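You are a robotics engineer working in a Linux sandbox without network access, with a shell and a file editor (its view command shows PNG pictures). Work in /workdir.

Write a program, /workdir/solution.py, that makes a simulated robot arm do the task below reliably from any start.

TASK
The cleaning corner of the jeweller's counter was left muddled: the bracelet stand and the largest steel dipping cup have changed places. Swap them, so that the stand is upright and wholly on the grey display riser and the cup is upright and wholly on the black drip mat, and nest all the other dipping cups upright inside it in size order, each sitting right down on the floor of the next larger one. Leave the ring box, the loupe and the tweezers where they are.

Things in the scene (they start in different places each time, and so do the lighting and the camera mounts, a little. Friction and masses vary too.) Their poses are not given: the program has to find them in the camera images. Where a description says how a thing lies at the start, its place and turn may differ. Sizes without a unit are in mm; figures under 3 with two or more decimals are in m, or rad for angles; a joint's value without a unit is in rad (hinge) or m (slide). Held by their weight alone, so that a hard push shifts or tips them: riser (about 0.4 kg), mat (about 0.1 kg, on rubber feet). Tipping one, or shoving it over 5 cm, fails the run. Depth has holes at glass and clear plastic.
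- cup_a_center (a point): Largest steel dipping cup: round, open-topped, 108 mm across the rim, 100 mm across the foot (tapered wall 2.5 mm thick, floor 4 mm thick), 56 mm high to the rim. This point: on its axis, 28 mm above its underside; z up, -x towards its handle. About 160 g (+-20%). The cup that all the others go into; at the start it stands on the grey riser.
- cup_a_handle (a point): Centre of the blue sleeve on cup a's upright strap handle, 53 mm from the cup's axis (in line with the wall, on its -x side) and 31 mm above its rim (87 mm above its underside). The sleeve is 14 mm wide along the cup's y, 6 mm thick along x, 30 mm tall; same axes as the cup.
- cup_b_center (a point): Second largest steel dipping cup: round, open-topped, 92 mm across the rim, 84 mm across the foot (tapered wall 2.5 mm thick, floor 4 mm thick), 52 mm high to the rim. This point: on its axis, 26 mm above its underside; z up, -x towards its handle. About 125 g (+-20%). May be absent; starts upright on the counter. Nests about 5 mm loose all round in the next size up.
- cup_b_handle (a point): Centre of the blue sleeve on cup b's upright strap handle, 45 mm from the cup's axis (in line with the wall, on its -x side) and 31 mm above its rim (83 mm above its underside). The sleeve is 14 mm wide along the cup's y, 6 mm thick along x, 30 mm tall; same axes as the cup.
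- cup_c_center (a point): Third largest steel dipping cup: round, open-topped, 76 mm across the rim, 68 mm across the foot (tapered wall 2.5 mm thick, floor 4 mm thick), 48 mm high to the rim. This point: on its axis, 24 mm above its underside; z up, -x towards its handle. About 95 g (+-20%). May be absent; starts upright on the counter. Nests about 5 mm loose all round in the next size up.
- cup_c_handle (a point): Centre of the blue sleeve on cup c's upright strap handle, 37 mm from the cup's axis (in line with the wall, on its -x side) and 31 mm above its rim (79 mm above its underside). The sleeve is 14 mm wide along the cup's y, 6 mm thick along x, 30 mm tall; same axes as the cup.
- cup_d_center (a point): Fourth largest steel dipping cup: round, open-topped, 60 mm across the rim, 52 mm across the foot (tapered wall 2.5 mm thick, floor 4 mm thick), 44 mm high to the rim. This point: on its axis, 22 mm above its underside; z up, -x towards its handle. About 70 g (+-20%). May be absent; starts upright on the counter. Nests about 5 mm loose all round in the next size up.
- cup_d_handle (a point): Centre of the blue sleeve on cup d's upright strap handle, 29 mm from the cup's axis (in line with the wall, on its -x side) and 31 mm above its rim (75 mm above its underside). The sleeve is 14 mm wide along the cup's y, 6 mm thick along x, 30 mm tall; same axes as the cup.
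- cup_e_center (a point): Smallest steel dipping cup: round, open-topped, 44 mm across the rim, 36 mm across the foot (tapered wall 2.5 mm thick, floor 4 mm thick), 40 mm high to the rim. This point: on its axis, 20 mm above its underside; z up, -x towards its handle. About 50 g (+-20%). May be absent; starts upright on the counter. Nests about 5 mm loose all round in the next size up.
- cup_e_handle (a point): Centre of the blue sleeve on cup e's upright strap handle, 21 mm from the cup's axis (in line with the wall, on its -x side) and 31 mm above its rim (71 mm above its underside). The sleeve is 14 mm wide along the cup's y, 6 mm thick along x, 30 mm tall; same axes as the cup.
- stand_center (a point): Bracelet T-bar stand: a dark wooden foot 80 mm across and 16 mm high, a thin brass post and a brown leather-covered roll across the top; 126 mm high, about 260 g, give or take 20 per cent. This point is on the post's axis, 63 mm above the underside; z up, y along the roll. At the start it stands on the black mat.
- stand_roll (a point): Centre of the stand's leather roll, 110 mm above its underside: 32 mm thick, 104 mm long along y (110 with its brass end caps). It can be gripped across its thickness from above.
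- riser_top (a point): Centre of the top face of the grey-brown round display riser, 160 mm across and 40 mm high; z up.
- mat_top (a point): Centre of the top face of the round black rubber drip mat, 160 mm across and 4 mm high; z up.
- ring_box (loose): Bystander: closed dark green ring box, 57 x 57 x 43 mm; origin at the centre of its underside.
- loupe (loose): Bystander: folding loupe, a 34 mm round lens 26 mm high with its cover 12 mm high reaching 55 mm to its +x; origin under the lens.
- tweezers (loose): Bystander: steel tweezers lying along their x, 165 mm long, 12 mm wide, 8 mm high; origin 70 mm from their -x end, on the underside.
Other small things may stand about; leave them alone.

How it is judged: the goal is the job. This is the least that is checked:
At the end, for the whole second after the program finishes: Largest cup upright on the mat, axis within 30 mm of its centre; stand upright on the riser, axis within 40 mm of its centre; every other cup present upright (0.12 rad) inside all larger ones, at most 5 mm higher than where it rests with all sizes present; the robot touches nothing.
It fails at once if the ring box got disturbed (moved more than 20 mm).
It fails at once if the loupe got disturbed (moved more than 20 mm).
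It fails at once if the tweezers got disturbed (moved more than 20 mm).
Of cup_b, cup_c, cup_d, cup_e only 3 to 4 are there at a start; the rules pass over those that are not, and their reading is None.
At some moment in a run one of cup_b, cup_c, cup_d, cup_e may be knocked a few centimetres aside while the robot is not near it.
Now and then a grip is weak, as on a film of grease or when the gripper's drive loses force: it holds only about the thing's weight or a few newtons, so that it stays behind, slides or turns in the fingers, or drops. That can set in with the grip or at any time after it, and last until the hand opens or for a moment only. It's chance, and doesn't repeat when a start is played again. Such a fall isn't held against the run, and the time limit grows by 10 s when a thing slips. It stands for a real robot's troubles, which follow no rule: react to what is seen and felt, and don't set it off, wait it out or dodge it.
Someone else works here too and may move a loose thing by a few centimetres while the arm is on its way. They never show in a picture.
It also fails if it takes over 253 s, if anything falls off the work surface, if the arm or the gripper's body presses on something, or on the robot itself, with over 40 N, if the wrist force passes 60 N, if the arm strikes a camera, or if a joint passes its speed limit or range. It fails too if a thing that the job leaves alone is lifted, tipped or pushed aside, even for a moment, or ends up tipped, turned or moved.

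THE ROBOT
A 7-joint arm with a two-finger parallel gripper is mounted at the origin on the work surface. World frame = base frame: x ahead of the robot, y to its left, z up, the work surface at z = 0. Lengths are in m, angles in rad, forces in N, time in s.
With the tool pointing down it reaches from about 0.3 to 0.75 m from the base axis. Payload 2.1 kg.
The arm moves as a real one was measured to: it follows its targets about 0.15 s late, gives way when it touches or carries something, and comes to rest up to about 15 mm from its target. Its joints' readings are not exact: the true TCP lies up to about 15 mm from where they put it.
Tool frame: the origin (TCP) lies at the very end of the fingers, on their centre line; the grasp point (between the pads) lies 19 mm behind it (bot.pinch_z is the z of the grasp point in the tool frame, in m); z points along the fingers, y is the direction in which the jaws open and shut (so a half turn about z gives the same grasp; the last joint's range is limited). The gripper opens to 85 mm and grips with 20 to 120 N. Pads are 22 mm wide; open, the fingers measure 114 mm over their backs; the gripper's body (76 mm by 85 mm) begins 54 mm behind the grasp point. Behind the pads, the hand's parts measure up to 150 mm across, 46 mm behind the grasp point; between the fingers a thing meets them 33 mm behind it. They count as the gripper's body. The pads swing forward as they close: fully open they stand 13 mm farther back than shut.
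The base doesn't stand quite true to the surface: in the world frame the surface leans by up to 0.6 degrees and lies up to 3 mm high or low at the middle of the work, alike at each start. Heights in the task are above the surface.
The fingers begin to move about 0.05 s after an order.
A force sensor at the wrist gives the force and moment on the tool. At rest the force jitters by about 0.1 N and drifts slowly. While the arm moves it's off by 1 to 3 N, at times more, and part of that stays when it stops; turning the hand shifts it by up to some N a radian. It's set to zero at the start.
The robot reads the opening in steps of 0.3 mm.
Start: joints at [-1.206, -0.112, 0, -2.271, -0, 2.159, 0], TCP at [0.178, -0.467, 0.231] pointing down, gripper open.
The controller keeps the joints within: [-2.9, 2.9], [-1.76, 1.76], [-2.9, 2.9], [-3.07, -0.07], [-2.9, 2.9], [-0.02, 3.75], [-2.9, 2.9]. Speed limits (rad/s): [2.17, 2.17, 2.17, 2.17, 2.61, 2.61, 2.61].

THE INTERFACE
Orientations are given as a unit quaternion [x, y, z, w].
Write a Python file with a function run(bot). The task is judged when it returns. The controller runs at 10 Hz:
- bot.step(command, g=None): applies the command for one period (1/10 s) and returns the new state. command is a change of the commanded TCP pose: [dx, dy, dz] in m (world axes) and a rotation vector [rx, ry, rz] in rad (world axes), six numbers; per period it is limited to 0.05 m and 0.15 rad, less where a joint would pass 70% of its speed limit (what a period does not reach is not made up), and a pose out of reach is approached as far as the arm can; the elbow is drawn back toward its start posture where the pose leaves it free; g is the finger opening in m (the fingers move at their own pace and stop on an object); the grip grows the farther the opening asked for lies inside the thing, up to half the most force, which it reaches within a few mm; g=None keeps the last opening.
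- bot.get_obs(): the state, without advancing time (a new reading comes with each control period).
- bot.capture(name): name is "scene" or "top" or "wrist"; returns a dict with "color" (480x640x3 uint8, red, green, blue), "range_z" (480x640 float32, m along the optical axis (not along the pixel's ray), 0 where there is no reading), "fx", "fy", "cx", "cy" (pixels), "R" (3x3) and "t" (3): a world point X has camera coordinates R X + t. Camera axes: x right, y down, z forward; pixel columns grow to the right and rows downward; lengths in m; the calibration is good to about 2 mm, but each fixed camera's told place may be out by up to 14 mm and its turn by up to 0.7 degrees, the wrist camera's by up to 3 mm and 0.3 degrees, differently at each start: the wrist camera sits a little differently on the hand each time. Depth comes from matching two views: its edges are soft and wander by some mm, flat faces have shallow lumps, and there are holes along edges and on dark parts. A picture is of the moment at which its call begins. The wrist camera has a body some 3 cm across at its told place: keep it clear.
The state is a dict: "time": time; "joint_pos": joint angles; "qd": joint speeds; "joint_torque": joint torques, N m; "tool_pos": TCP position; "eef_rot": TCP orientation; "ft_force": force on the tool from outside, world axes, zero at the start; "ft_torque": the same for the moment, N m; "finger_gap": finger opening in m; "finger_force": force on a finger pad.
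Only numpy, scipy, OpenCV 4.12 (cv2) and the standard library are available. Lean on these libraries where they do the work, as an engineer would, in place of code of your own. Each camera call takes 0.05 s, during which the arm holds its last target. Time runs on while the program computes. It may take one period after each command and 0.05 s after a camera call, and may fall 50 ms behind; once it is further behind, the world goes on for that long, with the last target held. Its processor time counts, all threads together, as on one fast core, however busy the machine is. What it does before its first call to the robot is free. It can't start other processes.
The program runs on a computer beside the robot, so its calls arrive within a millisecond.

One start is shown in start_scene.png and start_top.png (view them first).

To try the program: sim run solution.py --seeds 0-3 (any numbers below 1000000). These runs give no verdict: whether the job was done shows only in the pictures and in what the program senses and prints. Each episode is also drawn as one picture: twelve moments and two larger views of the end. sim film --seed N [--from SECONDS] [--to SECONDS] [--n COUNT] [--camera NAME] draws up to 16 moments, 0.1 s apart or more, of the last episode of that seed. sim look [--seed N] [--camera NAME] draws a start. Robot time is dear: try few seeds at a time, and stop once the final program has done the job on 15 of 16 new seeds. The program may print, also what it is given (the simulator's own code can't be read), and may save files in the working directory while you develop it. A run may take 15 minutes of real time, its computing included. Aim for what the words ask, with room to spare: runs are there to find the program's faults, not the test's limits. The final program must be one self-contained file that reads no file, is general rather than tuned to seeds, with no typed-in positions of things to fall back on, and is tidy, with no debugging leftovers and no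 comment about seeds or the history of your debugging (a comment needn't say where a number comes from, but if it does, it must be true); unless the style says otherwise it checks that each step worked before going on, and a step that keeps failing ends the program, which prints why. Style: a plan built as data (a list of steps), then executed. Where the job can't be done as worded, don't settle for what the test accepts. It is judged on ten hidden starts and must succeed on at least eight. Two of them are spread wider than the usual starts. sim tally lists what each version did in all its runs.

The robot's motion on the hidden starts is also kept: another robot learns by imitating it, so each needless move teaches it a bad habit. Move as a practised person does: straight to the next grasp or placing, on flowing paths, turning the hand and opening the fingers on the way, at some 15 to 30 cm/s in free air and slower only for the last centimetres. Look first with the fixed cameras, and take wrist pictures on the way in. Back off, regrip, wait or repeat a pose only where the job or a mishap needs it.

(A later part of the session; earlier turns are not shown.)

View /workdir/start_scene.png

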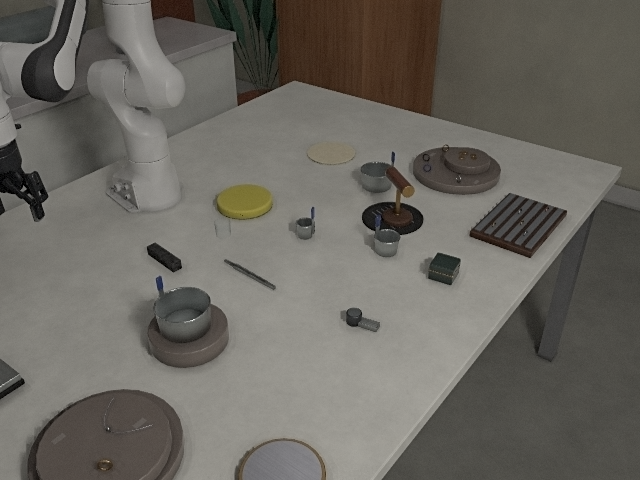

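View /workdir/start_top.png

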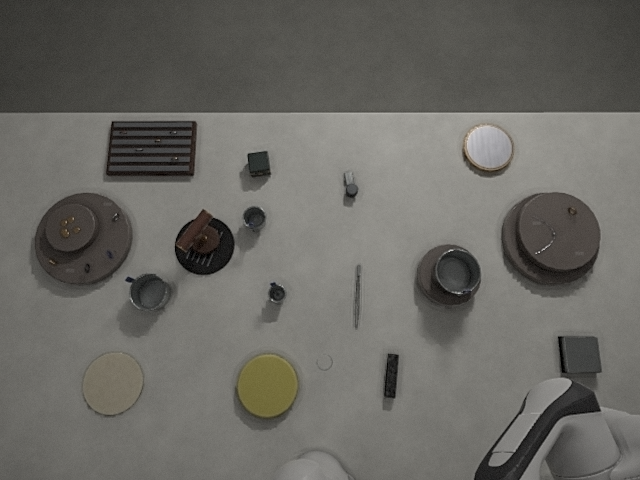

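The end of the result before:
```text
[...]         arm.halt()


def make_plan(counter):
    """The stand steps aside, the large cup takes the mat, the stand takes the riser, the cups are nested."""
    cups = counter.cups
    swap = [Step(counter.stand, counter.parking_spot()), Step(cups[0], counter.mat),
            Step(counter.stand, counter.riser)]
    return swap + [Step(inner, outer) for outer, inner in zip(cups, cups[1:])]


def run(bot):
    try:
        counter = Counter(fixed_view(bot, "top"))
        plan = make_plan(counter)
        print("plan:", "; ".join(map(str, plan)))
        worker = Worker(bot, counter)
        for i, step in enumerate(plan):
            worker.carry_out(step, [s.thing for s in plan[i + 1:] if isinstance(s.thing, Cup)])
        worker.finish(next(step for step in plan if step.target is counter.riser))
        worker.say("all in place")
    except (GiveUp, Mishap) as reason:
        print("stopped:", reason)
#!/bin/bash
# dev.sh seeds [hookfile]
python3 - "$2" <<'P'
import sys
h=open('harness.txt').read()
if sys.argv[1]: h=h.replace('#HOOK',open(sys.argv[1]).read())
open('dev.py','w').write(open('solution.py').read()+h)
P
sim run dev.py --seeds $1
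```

```bash
cd /workdir && cat lg.py; python3 lg.py data/r_221405034 4.6 7.5; echo; python3 lg.py data/r_221405034 62.5 66; sim tally | tail -30
```

```text
import pickle,sys,numpy as np,glob,cv2
from scipy.spatial.transform import Rotation as Rot
np.set_printoptions(precision=1,suppress=True,linewidth=220,floatmode='fixed')
def load(d): return pickle.load(open(d+'/log.pkl','rb'))
def pics(d):
    out=[]
    for f in sorted(glob.glob(d+'/[0-9]*.pkl')):
        p=pickle.load(open(f,'rb')); p['shot']['range_z']=(p['shot']['range_z']*1e-4).astype('f4'); out.append(p)
    return out
if __name__=='__main__':
    L=load(sys.argv[1]); a,b=float(sys.argv[2]),float(sys.argv[3])
    for o in L:
        if a<=o['time']<=b:
            p=o['tool_pos']-[0,0,o['drop']]; ax=(Rot.from_rotvec(o['tilt'])*Rot.from_quat(o['eef_rot'])).apply([0,0,1])[:2]*57.3
            h=o['hold']
            print('%.2f'%o['time'],o['ref'][:3]*1000,'%.2f'%o['ref'][5],'e',(p-o['ref'][:3])*1000,'tl',ax,'F',o['ft_force'],'g %.1f %.0f'%(o['finger_gap']*1000,o['finger_force']),'cpu %.0f'%(o['cpu']*1000),*((h[1]*1000,h[2][:2]*57.3) if h else ()))
4.67 [618.8 242.3 104.9] -0.64 e [-1.0 -1.3 -4.9] tl [-1.0 -0.4] F [-0.1  0.3 -1.4] g 65.0 0 cpu 2
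4.78 [619.0 242.4 100.5] -0.64 e [ 0.3 -1.2 -4.6] tl [-0.5 -0.5] F [ 0.2 -0.1 -0.6] g 59.2 0 cpu 0
4.88 [619.2 242.5  95.1] -0.64 e [ 2.0 -0.9 -0.1] tl [-0.0 -0.6] F [0.3 0.1 0.1] g 44.4 0 cpu 1
4.97 [619.2 242.5  95.1] -0.64 e [ 3.4 -0.8 -0.7] tl [ 0.3 -0.8] F [-2.3  0.7  4.8] g 30.2 60 cpu 0
5.08 [619.2 242.5  95.1] -0.64 e [ 4.1 -0.5 -0.6] tl [ 0.6 -0.9] F [-1.5  0.4  3.9] g 30.2 60 cpu 0
5.17 [619.2 242.5  95.1] -0.64 e [ 4.1 -0.5 -0.5] tl [ 0.6 -1.1] F [0.1 1.0 1.3] g 30.2 60 cpu 0 [-3.6 -0.0 90.7] [-0.0  0.0]
5.28 [619.2 242.5 101.1] -0.64 e [ 4.0 -0.0 -5.1] tl [ 0.5 -0.8] F [-0.3  0.0 -3.6] g 31.2 19 cpu 0 [-3.6 -0.0 90.7] [-0.0  0.0]
5.38 [619.2 242.5 113.1] -0.64 e [ 5.5  1.1 -8.0] tl [0.6 0.0] F [-0.6 -1.1 -3.1] g 31.2 16 cpu 2 [-3.6 -0.0 90.7] [-0.0  0.0]
5.47 [620.6 241.4 113.1] -0.64 e [4.8 0.8 4.2] tl [0.6 0.4] F [-3.1 -1.6  5.2] g 29.0 6 cpu 0 [-3.6 -0.0 90.7] [-0.0  0.0]
5.58 [621.4 240.9 107.1] -0.64 e [ 7.5 -2.9 18.2] tl [1.2 0.3] F [-2.3 -2.7 12.4] g 14.7 6 cpu 0 [-3.6 -0.0 90.7] [-0.0  0.0]
5.67 [621.7 240.6 101.9] -0.64 e [ 8.3 -3.5 24.6] tl [1.5 0.1] F [ 1.4  2.3 18.9] g 12.4 9 cpu 0
5.78 [621.7 240.6 101.9] -0.64 e [10.3  1.1 24.9] tl [2.2 0.2] F [ 4.5  2.9 20.5] g 27.4 9 cpu 0
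5.88 [621.7 240.6 101.9] -0.64 e [11.2  2.4 24.7] tl [2.6 0.0] F [ 3.9  2.4 20.7] g 42.4 9 cpu 0
5.97 [621.7 240.6 101.9] -0.64 e [11.3  0.8 23.7] tl [ 2.6 -0.2] F [ 2.8  1.5 20.6] g 54.9 9 cpu 0
6.12 [621.7 240.6 101.9] -0.64 e [12.2 -0.8 23.4] tl [ 2.7 -0.4] F [ 2.7  1.4 18.5] g 55.1 8 cpu 36
6.28 [621.7 240.6 125.4] -0.64 e [11.4  1.1  1.3] tl [ 2.5 -0.0] F [1.0 1.6 5.5] g 55.1 2 cpu 40
6.38 [621.7 240.6 131.4] -0.64 e [ 4.4 -0.4 -3.0] tl [ 0.9 -0.2] F [-0.9  0.4 -0.3] g 55.1 0 cpu 0
6.47 [621.7 240.6 140.3] -0.64 e [-3.2 -0.9 -5.8] tl [-0.8  0.0] F [-0.7 -1.4 -1.3] g 55.1 0 cpu 0
6.62 [621.7 240.6 146.5] -0.64 e [-7.3  1.7  1.5] tl [-1.5  0.5] F [0.0 0.4 1.4] g 61.0 0 cpu 8
6.72 [620.2 243.3 146.6] -0.64 e [-7.5  2.2  4.1] tl [-1.6  0.6] F [0.1 0.3 1.6] g 65.0 0 cpu 1
6.83 [619.4 244.8 140.8] -0.64 e [-11.0   3.3   4.2] tl [-1.9  0.3] F [-1.0  0.9  1.3] g 65.0 0 cpu 1
6.97 [618.9 245.6 129.0] -0.64 e [-12.1   2.4  -4.5] tl [-1.9  0.0] F [-1.6 -0.7  0.0] g 65.0 0 cpu 8
7.08 [618.7 245.3 117.2] -0.64 e [-8.2 -0.4 -4.1] tl [-1.5 -0.0] F [-0.4  0.7 -0.7] g 65.0 0 cpu 0
7.17 [618.5 245.1 108.6] -0.65 e [-3.2 -3.9 -3.6] tl [-1.0 -0.0] F [ 0.8  0.1 -0.1] g 65.0 0 cpu 0
7.28 [618.5 245.0 102.8] -0.65 e [ 0.1 -5.0 -2.2] tl [-0.6 -0.0] F [-0.0  0.0 -0.3] g 65.0 0 cpu 2
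7.38 [618.4 245.0  99.2] -0.65 e [ 1.2 -3.1  0.1] tl [-0.2  0.0] F [-0.2 -0.1 -0.2] g 65.0 0 cpu 1
7.47 [618.4 245.0  97.1] -0.65 e [ 0.8 -0.2  1.9] tl [-0.0 -0.0] F [-0.1  0.2  0.9] g 59.2 0 cpu 0

62.59 [580.8 294.0 102.1] 0.64 e [-0.5 -1.7 -2.7] tl [  4.1 -31.5] F [-0.6  1.2 -0.3] g 22.1 1 cpu 0
62.69 [580.8 294.0 114.1] 0.64 e [-0.1 -6.3 -7.9] tl [  3.8 -31.8] F [-0.9 -1.0 -2.4] g 22.1 0 cpu 0
62.79 [580.8 294.0 131.1] 0.64 e [ 1.4 -6.1 -9.4] tl [  3.8 -31.7] F [ 0.2 -2.2 -0.0] g 22.1 0 cpu 0
62.89 [580.8 299.9 144.3] 0.64 e [-1.1 -3.9 -3.5] tl [  3.8 -31.1] F [ 0.1 -1.9  0.7] g 22.1 0 cpu 2
63.04 [580.7 307.1 152.5] 0.63 e [-12.2   4.6   0.5] tl [  3.1 -30.6] F [-1.1  1.2  1.7] g 22.1 0 cpu 12
63.14 [580.7 311.9 154.6] 0.63 e [-16.6   3.6  -3.5] tl [  2.9 -30.8] F [-1.3  0.9 -0.3] g 22.1 0 cpu 1
63.24 [580.6 314.7 150.7] 0.63 e [-15.5   2.2  -3.6] tl [  2.9 -31.0] F [-0.5 -1.3 -0.1] g 22.1 0 cpu 2
63.34 [580.6 316.3 140.9] 0.63 e [-11.8   2.5   0.3] tl [  3.2 -31.1] F [-0.1 -0.5  0.1] g 22.1 0 cpu 0
63.44 [580.6 317.0 131.9] 0.63 e [-8.1  3.2 -0.1] tl [  3.4 -31.2] F [-0.8 -0.7  0.9] g 22.1 0 cpu 4
63.54 [580.6 317.4 125.8] 0.63 e [-5.8  1.5 -4.2] tl [  3.3 -31.6] F [-0.9 -0.6 -1.3] g 22.1 0 cpu 0
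63.64 [580.6 317.6 121.9] 0.63 e [-3.3 -0.2 -6.9] tl [  3.3 -31.9] F [-0.5 -0.4 -1.7] g 22.1 0 cpu 2
63.74 [580.6 317.7 119.6] 0.63 e [-1.0 -0.7 -5.8] tl [  3.4 -31.9] F [-0.2  0.3 -0.7] g 22.1 0 cpu 1
63.84 [581.0 314.5 114.6] 0.63 e [1.3 0.7 0.5] tl [  3.6 -31.9] F [-0.6  0.6 -0.4] g 22.1 0 cpu 0
63.94 [581.4 311.3 109.5] 0.63 e [ 4.7 -0.9  5.6] tl [  3.7 -32.1] F [-1.0 -0.6 -0.2] g 22.1 0 cpu 0
64.04 [581.8 308.1 104.5] 0.63 e [ 7.0 -2.9  7.4] tl [  3.9 -32.3] F [-0.1 -1.0  0.3] g 22.1 0 cpu 0
64.14 [582.2 304.9  99.4] 0.63 e [ 7.4 -3.8  6.2] tl [  4.1 -32.4] F [-0.2 -0.7  0.1] g 22.1 0 cpu 1
64.24 [582.6 301.6  94.3] 0.63 e [ 6.1 -3.2  3.9] tl [  4.2 -32.5] F [ 0.0 -0.0 -0.8] g 22.1 0 cpu 0
64.34 [583.1 298.4  89.3] 0.63 e [ 6.1 -1.0  6.3] tl [  4.5 -32.6] F [-1.5  1.0  6.3] g 22.1 2 cpu 0
64.44 [583.5 295.2  84.2] 0.63 e [ 5.9  2.0 10.9] tl [  4.6 -32.6] F [-3.3  3.6 12.8] g 22.1 6 cpu 0
64.54 [583.8 292.9  80.5] 0.63 e [ 5.6  4.3 14.6] tl [  4.7 -32.5] F [-3.5  5.0 13.9] g 22.1 7 cpu 0
64.69 [583.8 292.9  95.2] 0.63 e [5.8 3.8 0.9] tl [  4.9 -32.3] F [-1.4  3.3  3.6] g 22.1 3 cpu 40
65.35 [583.8 292.9  95.3] 0.63 e [6.0 3.2 0.6] tl [  5.0 -32.2] F [-1.0  2.8  2.6] g 22.1 2 cpu 448
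65.45 [583.8 292.9 101.3] 0.63 e [ 5.8  1.0 -2.5] tl [  4.9 -32.3] F [-1.1  0.7 -2.3] g 22.1 0 cpu 0
65.55 [583.8 292.9 113.3] 0.63 e [ 6.2 -2.3 -3.7] tl [  4.7 -32.4] F [ 1.6 -1.4 -0.9] g 22.1 0 cpu 1
65.65 [583.8 292.9 131.3] 0.63 e [ 6.2 -1.4 -3.1] tl [  4.9 -32.0] F [-0.7  0.9 -1.2] g 22.1 0 cpu 0
65.75 [579.4 293.1 153.3] 0.63 e [ 5.4  1.0 -4.0] tl [  4.6 -31.5] F [-1.2 -0.5  0.8] g 22.1 0 cpu 0
65.85 [570.5 293.5 175.3] 0.63 e [ 6.3  8.8 -8.3] tl [  4.4 -29.7] F [ 0.3 -0.1 -2.1] g 22.1 0 cpu 0
65.95 [557.3 294.1 197.3] 0.63 e [ 10.0  12.7 -10.6] tl [  4.1 -27.6] F [ 1.8  1.6 -1.3] g 22.1 0 cpu 1
version 1, grab.py: 14 runs, on seeds 0-13; peak wrist force 0 N, highest fall 0 mm, largest shift of a thing to be left alone 0 mm
version 2, exp1.py: 1 runs, on seeds 0; peak wrist force 2 N, highest fall 0 mm, largest shift of a thing to be left alone 0 mm
version 3, dev.py: 1 runs, on seeds 0; peak wrist force 7 N, highest fall 0 mm, largest shift of a thing to be left alone 0 mm
version 4, dev.py: 2 runs, on seeds 1-2; peak wrist force 5 N, highest fall 0 mm, largest shift of a thing to be left alone 0 mm
version 5, dev.py: 1 runs, on seeds 2; peak wrist force 8 N, highest fall 0 mm, largest shift of a thing to be left alone 0 mm
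version 6, exp2.py: 1 runs, on seeds 0; peak wrist force 2 N, highest fall 0 mm, largest shift of a thing to be left alone 0 mm
version 7, dev.py: 8 runs, on seeds 3-10; peak wrist force 9 N, highest fall 16 mm, largest shift of a thing to be left alone 0 mm
version 8, dev.py: 2 runs, on seeds 10-11; peak wrist force 12 N, highest fall 0 mm, largest shift of a thing to be left alone 0 mm
version 9, dev.py: 3 runs, on seeds 12-14; peak wrist force 5 N, highest fall 64 mm, largest shift of a thing to be left alone 19 mm
version 10, dev.py: 3 runs, on seeds 12,14-15; peak wrist force 9 N, highest fall 119 mm, largest shift of a thing to be left alone 3 mm
version 11, dev.py: 4 runs, on seeds 16-19; peak wrist force 11 N, highest fall 101 mm, largest shift of a thing to be left alone 10 mm
version 12, dev.py: 4 runs, on seeds 20-23; peak wrist force 22 N, highest fall 94 mm, largest shift of a thing to be left alone 46 mm
The program as it stands hasn't run.
```

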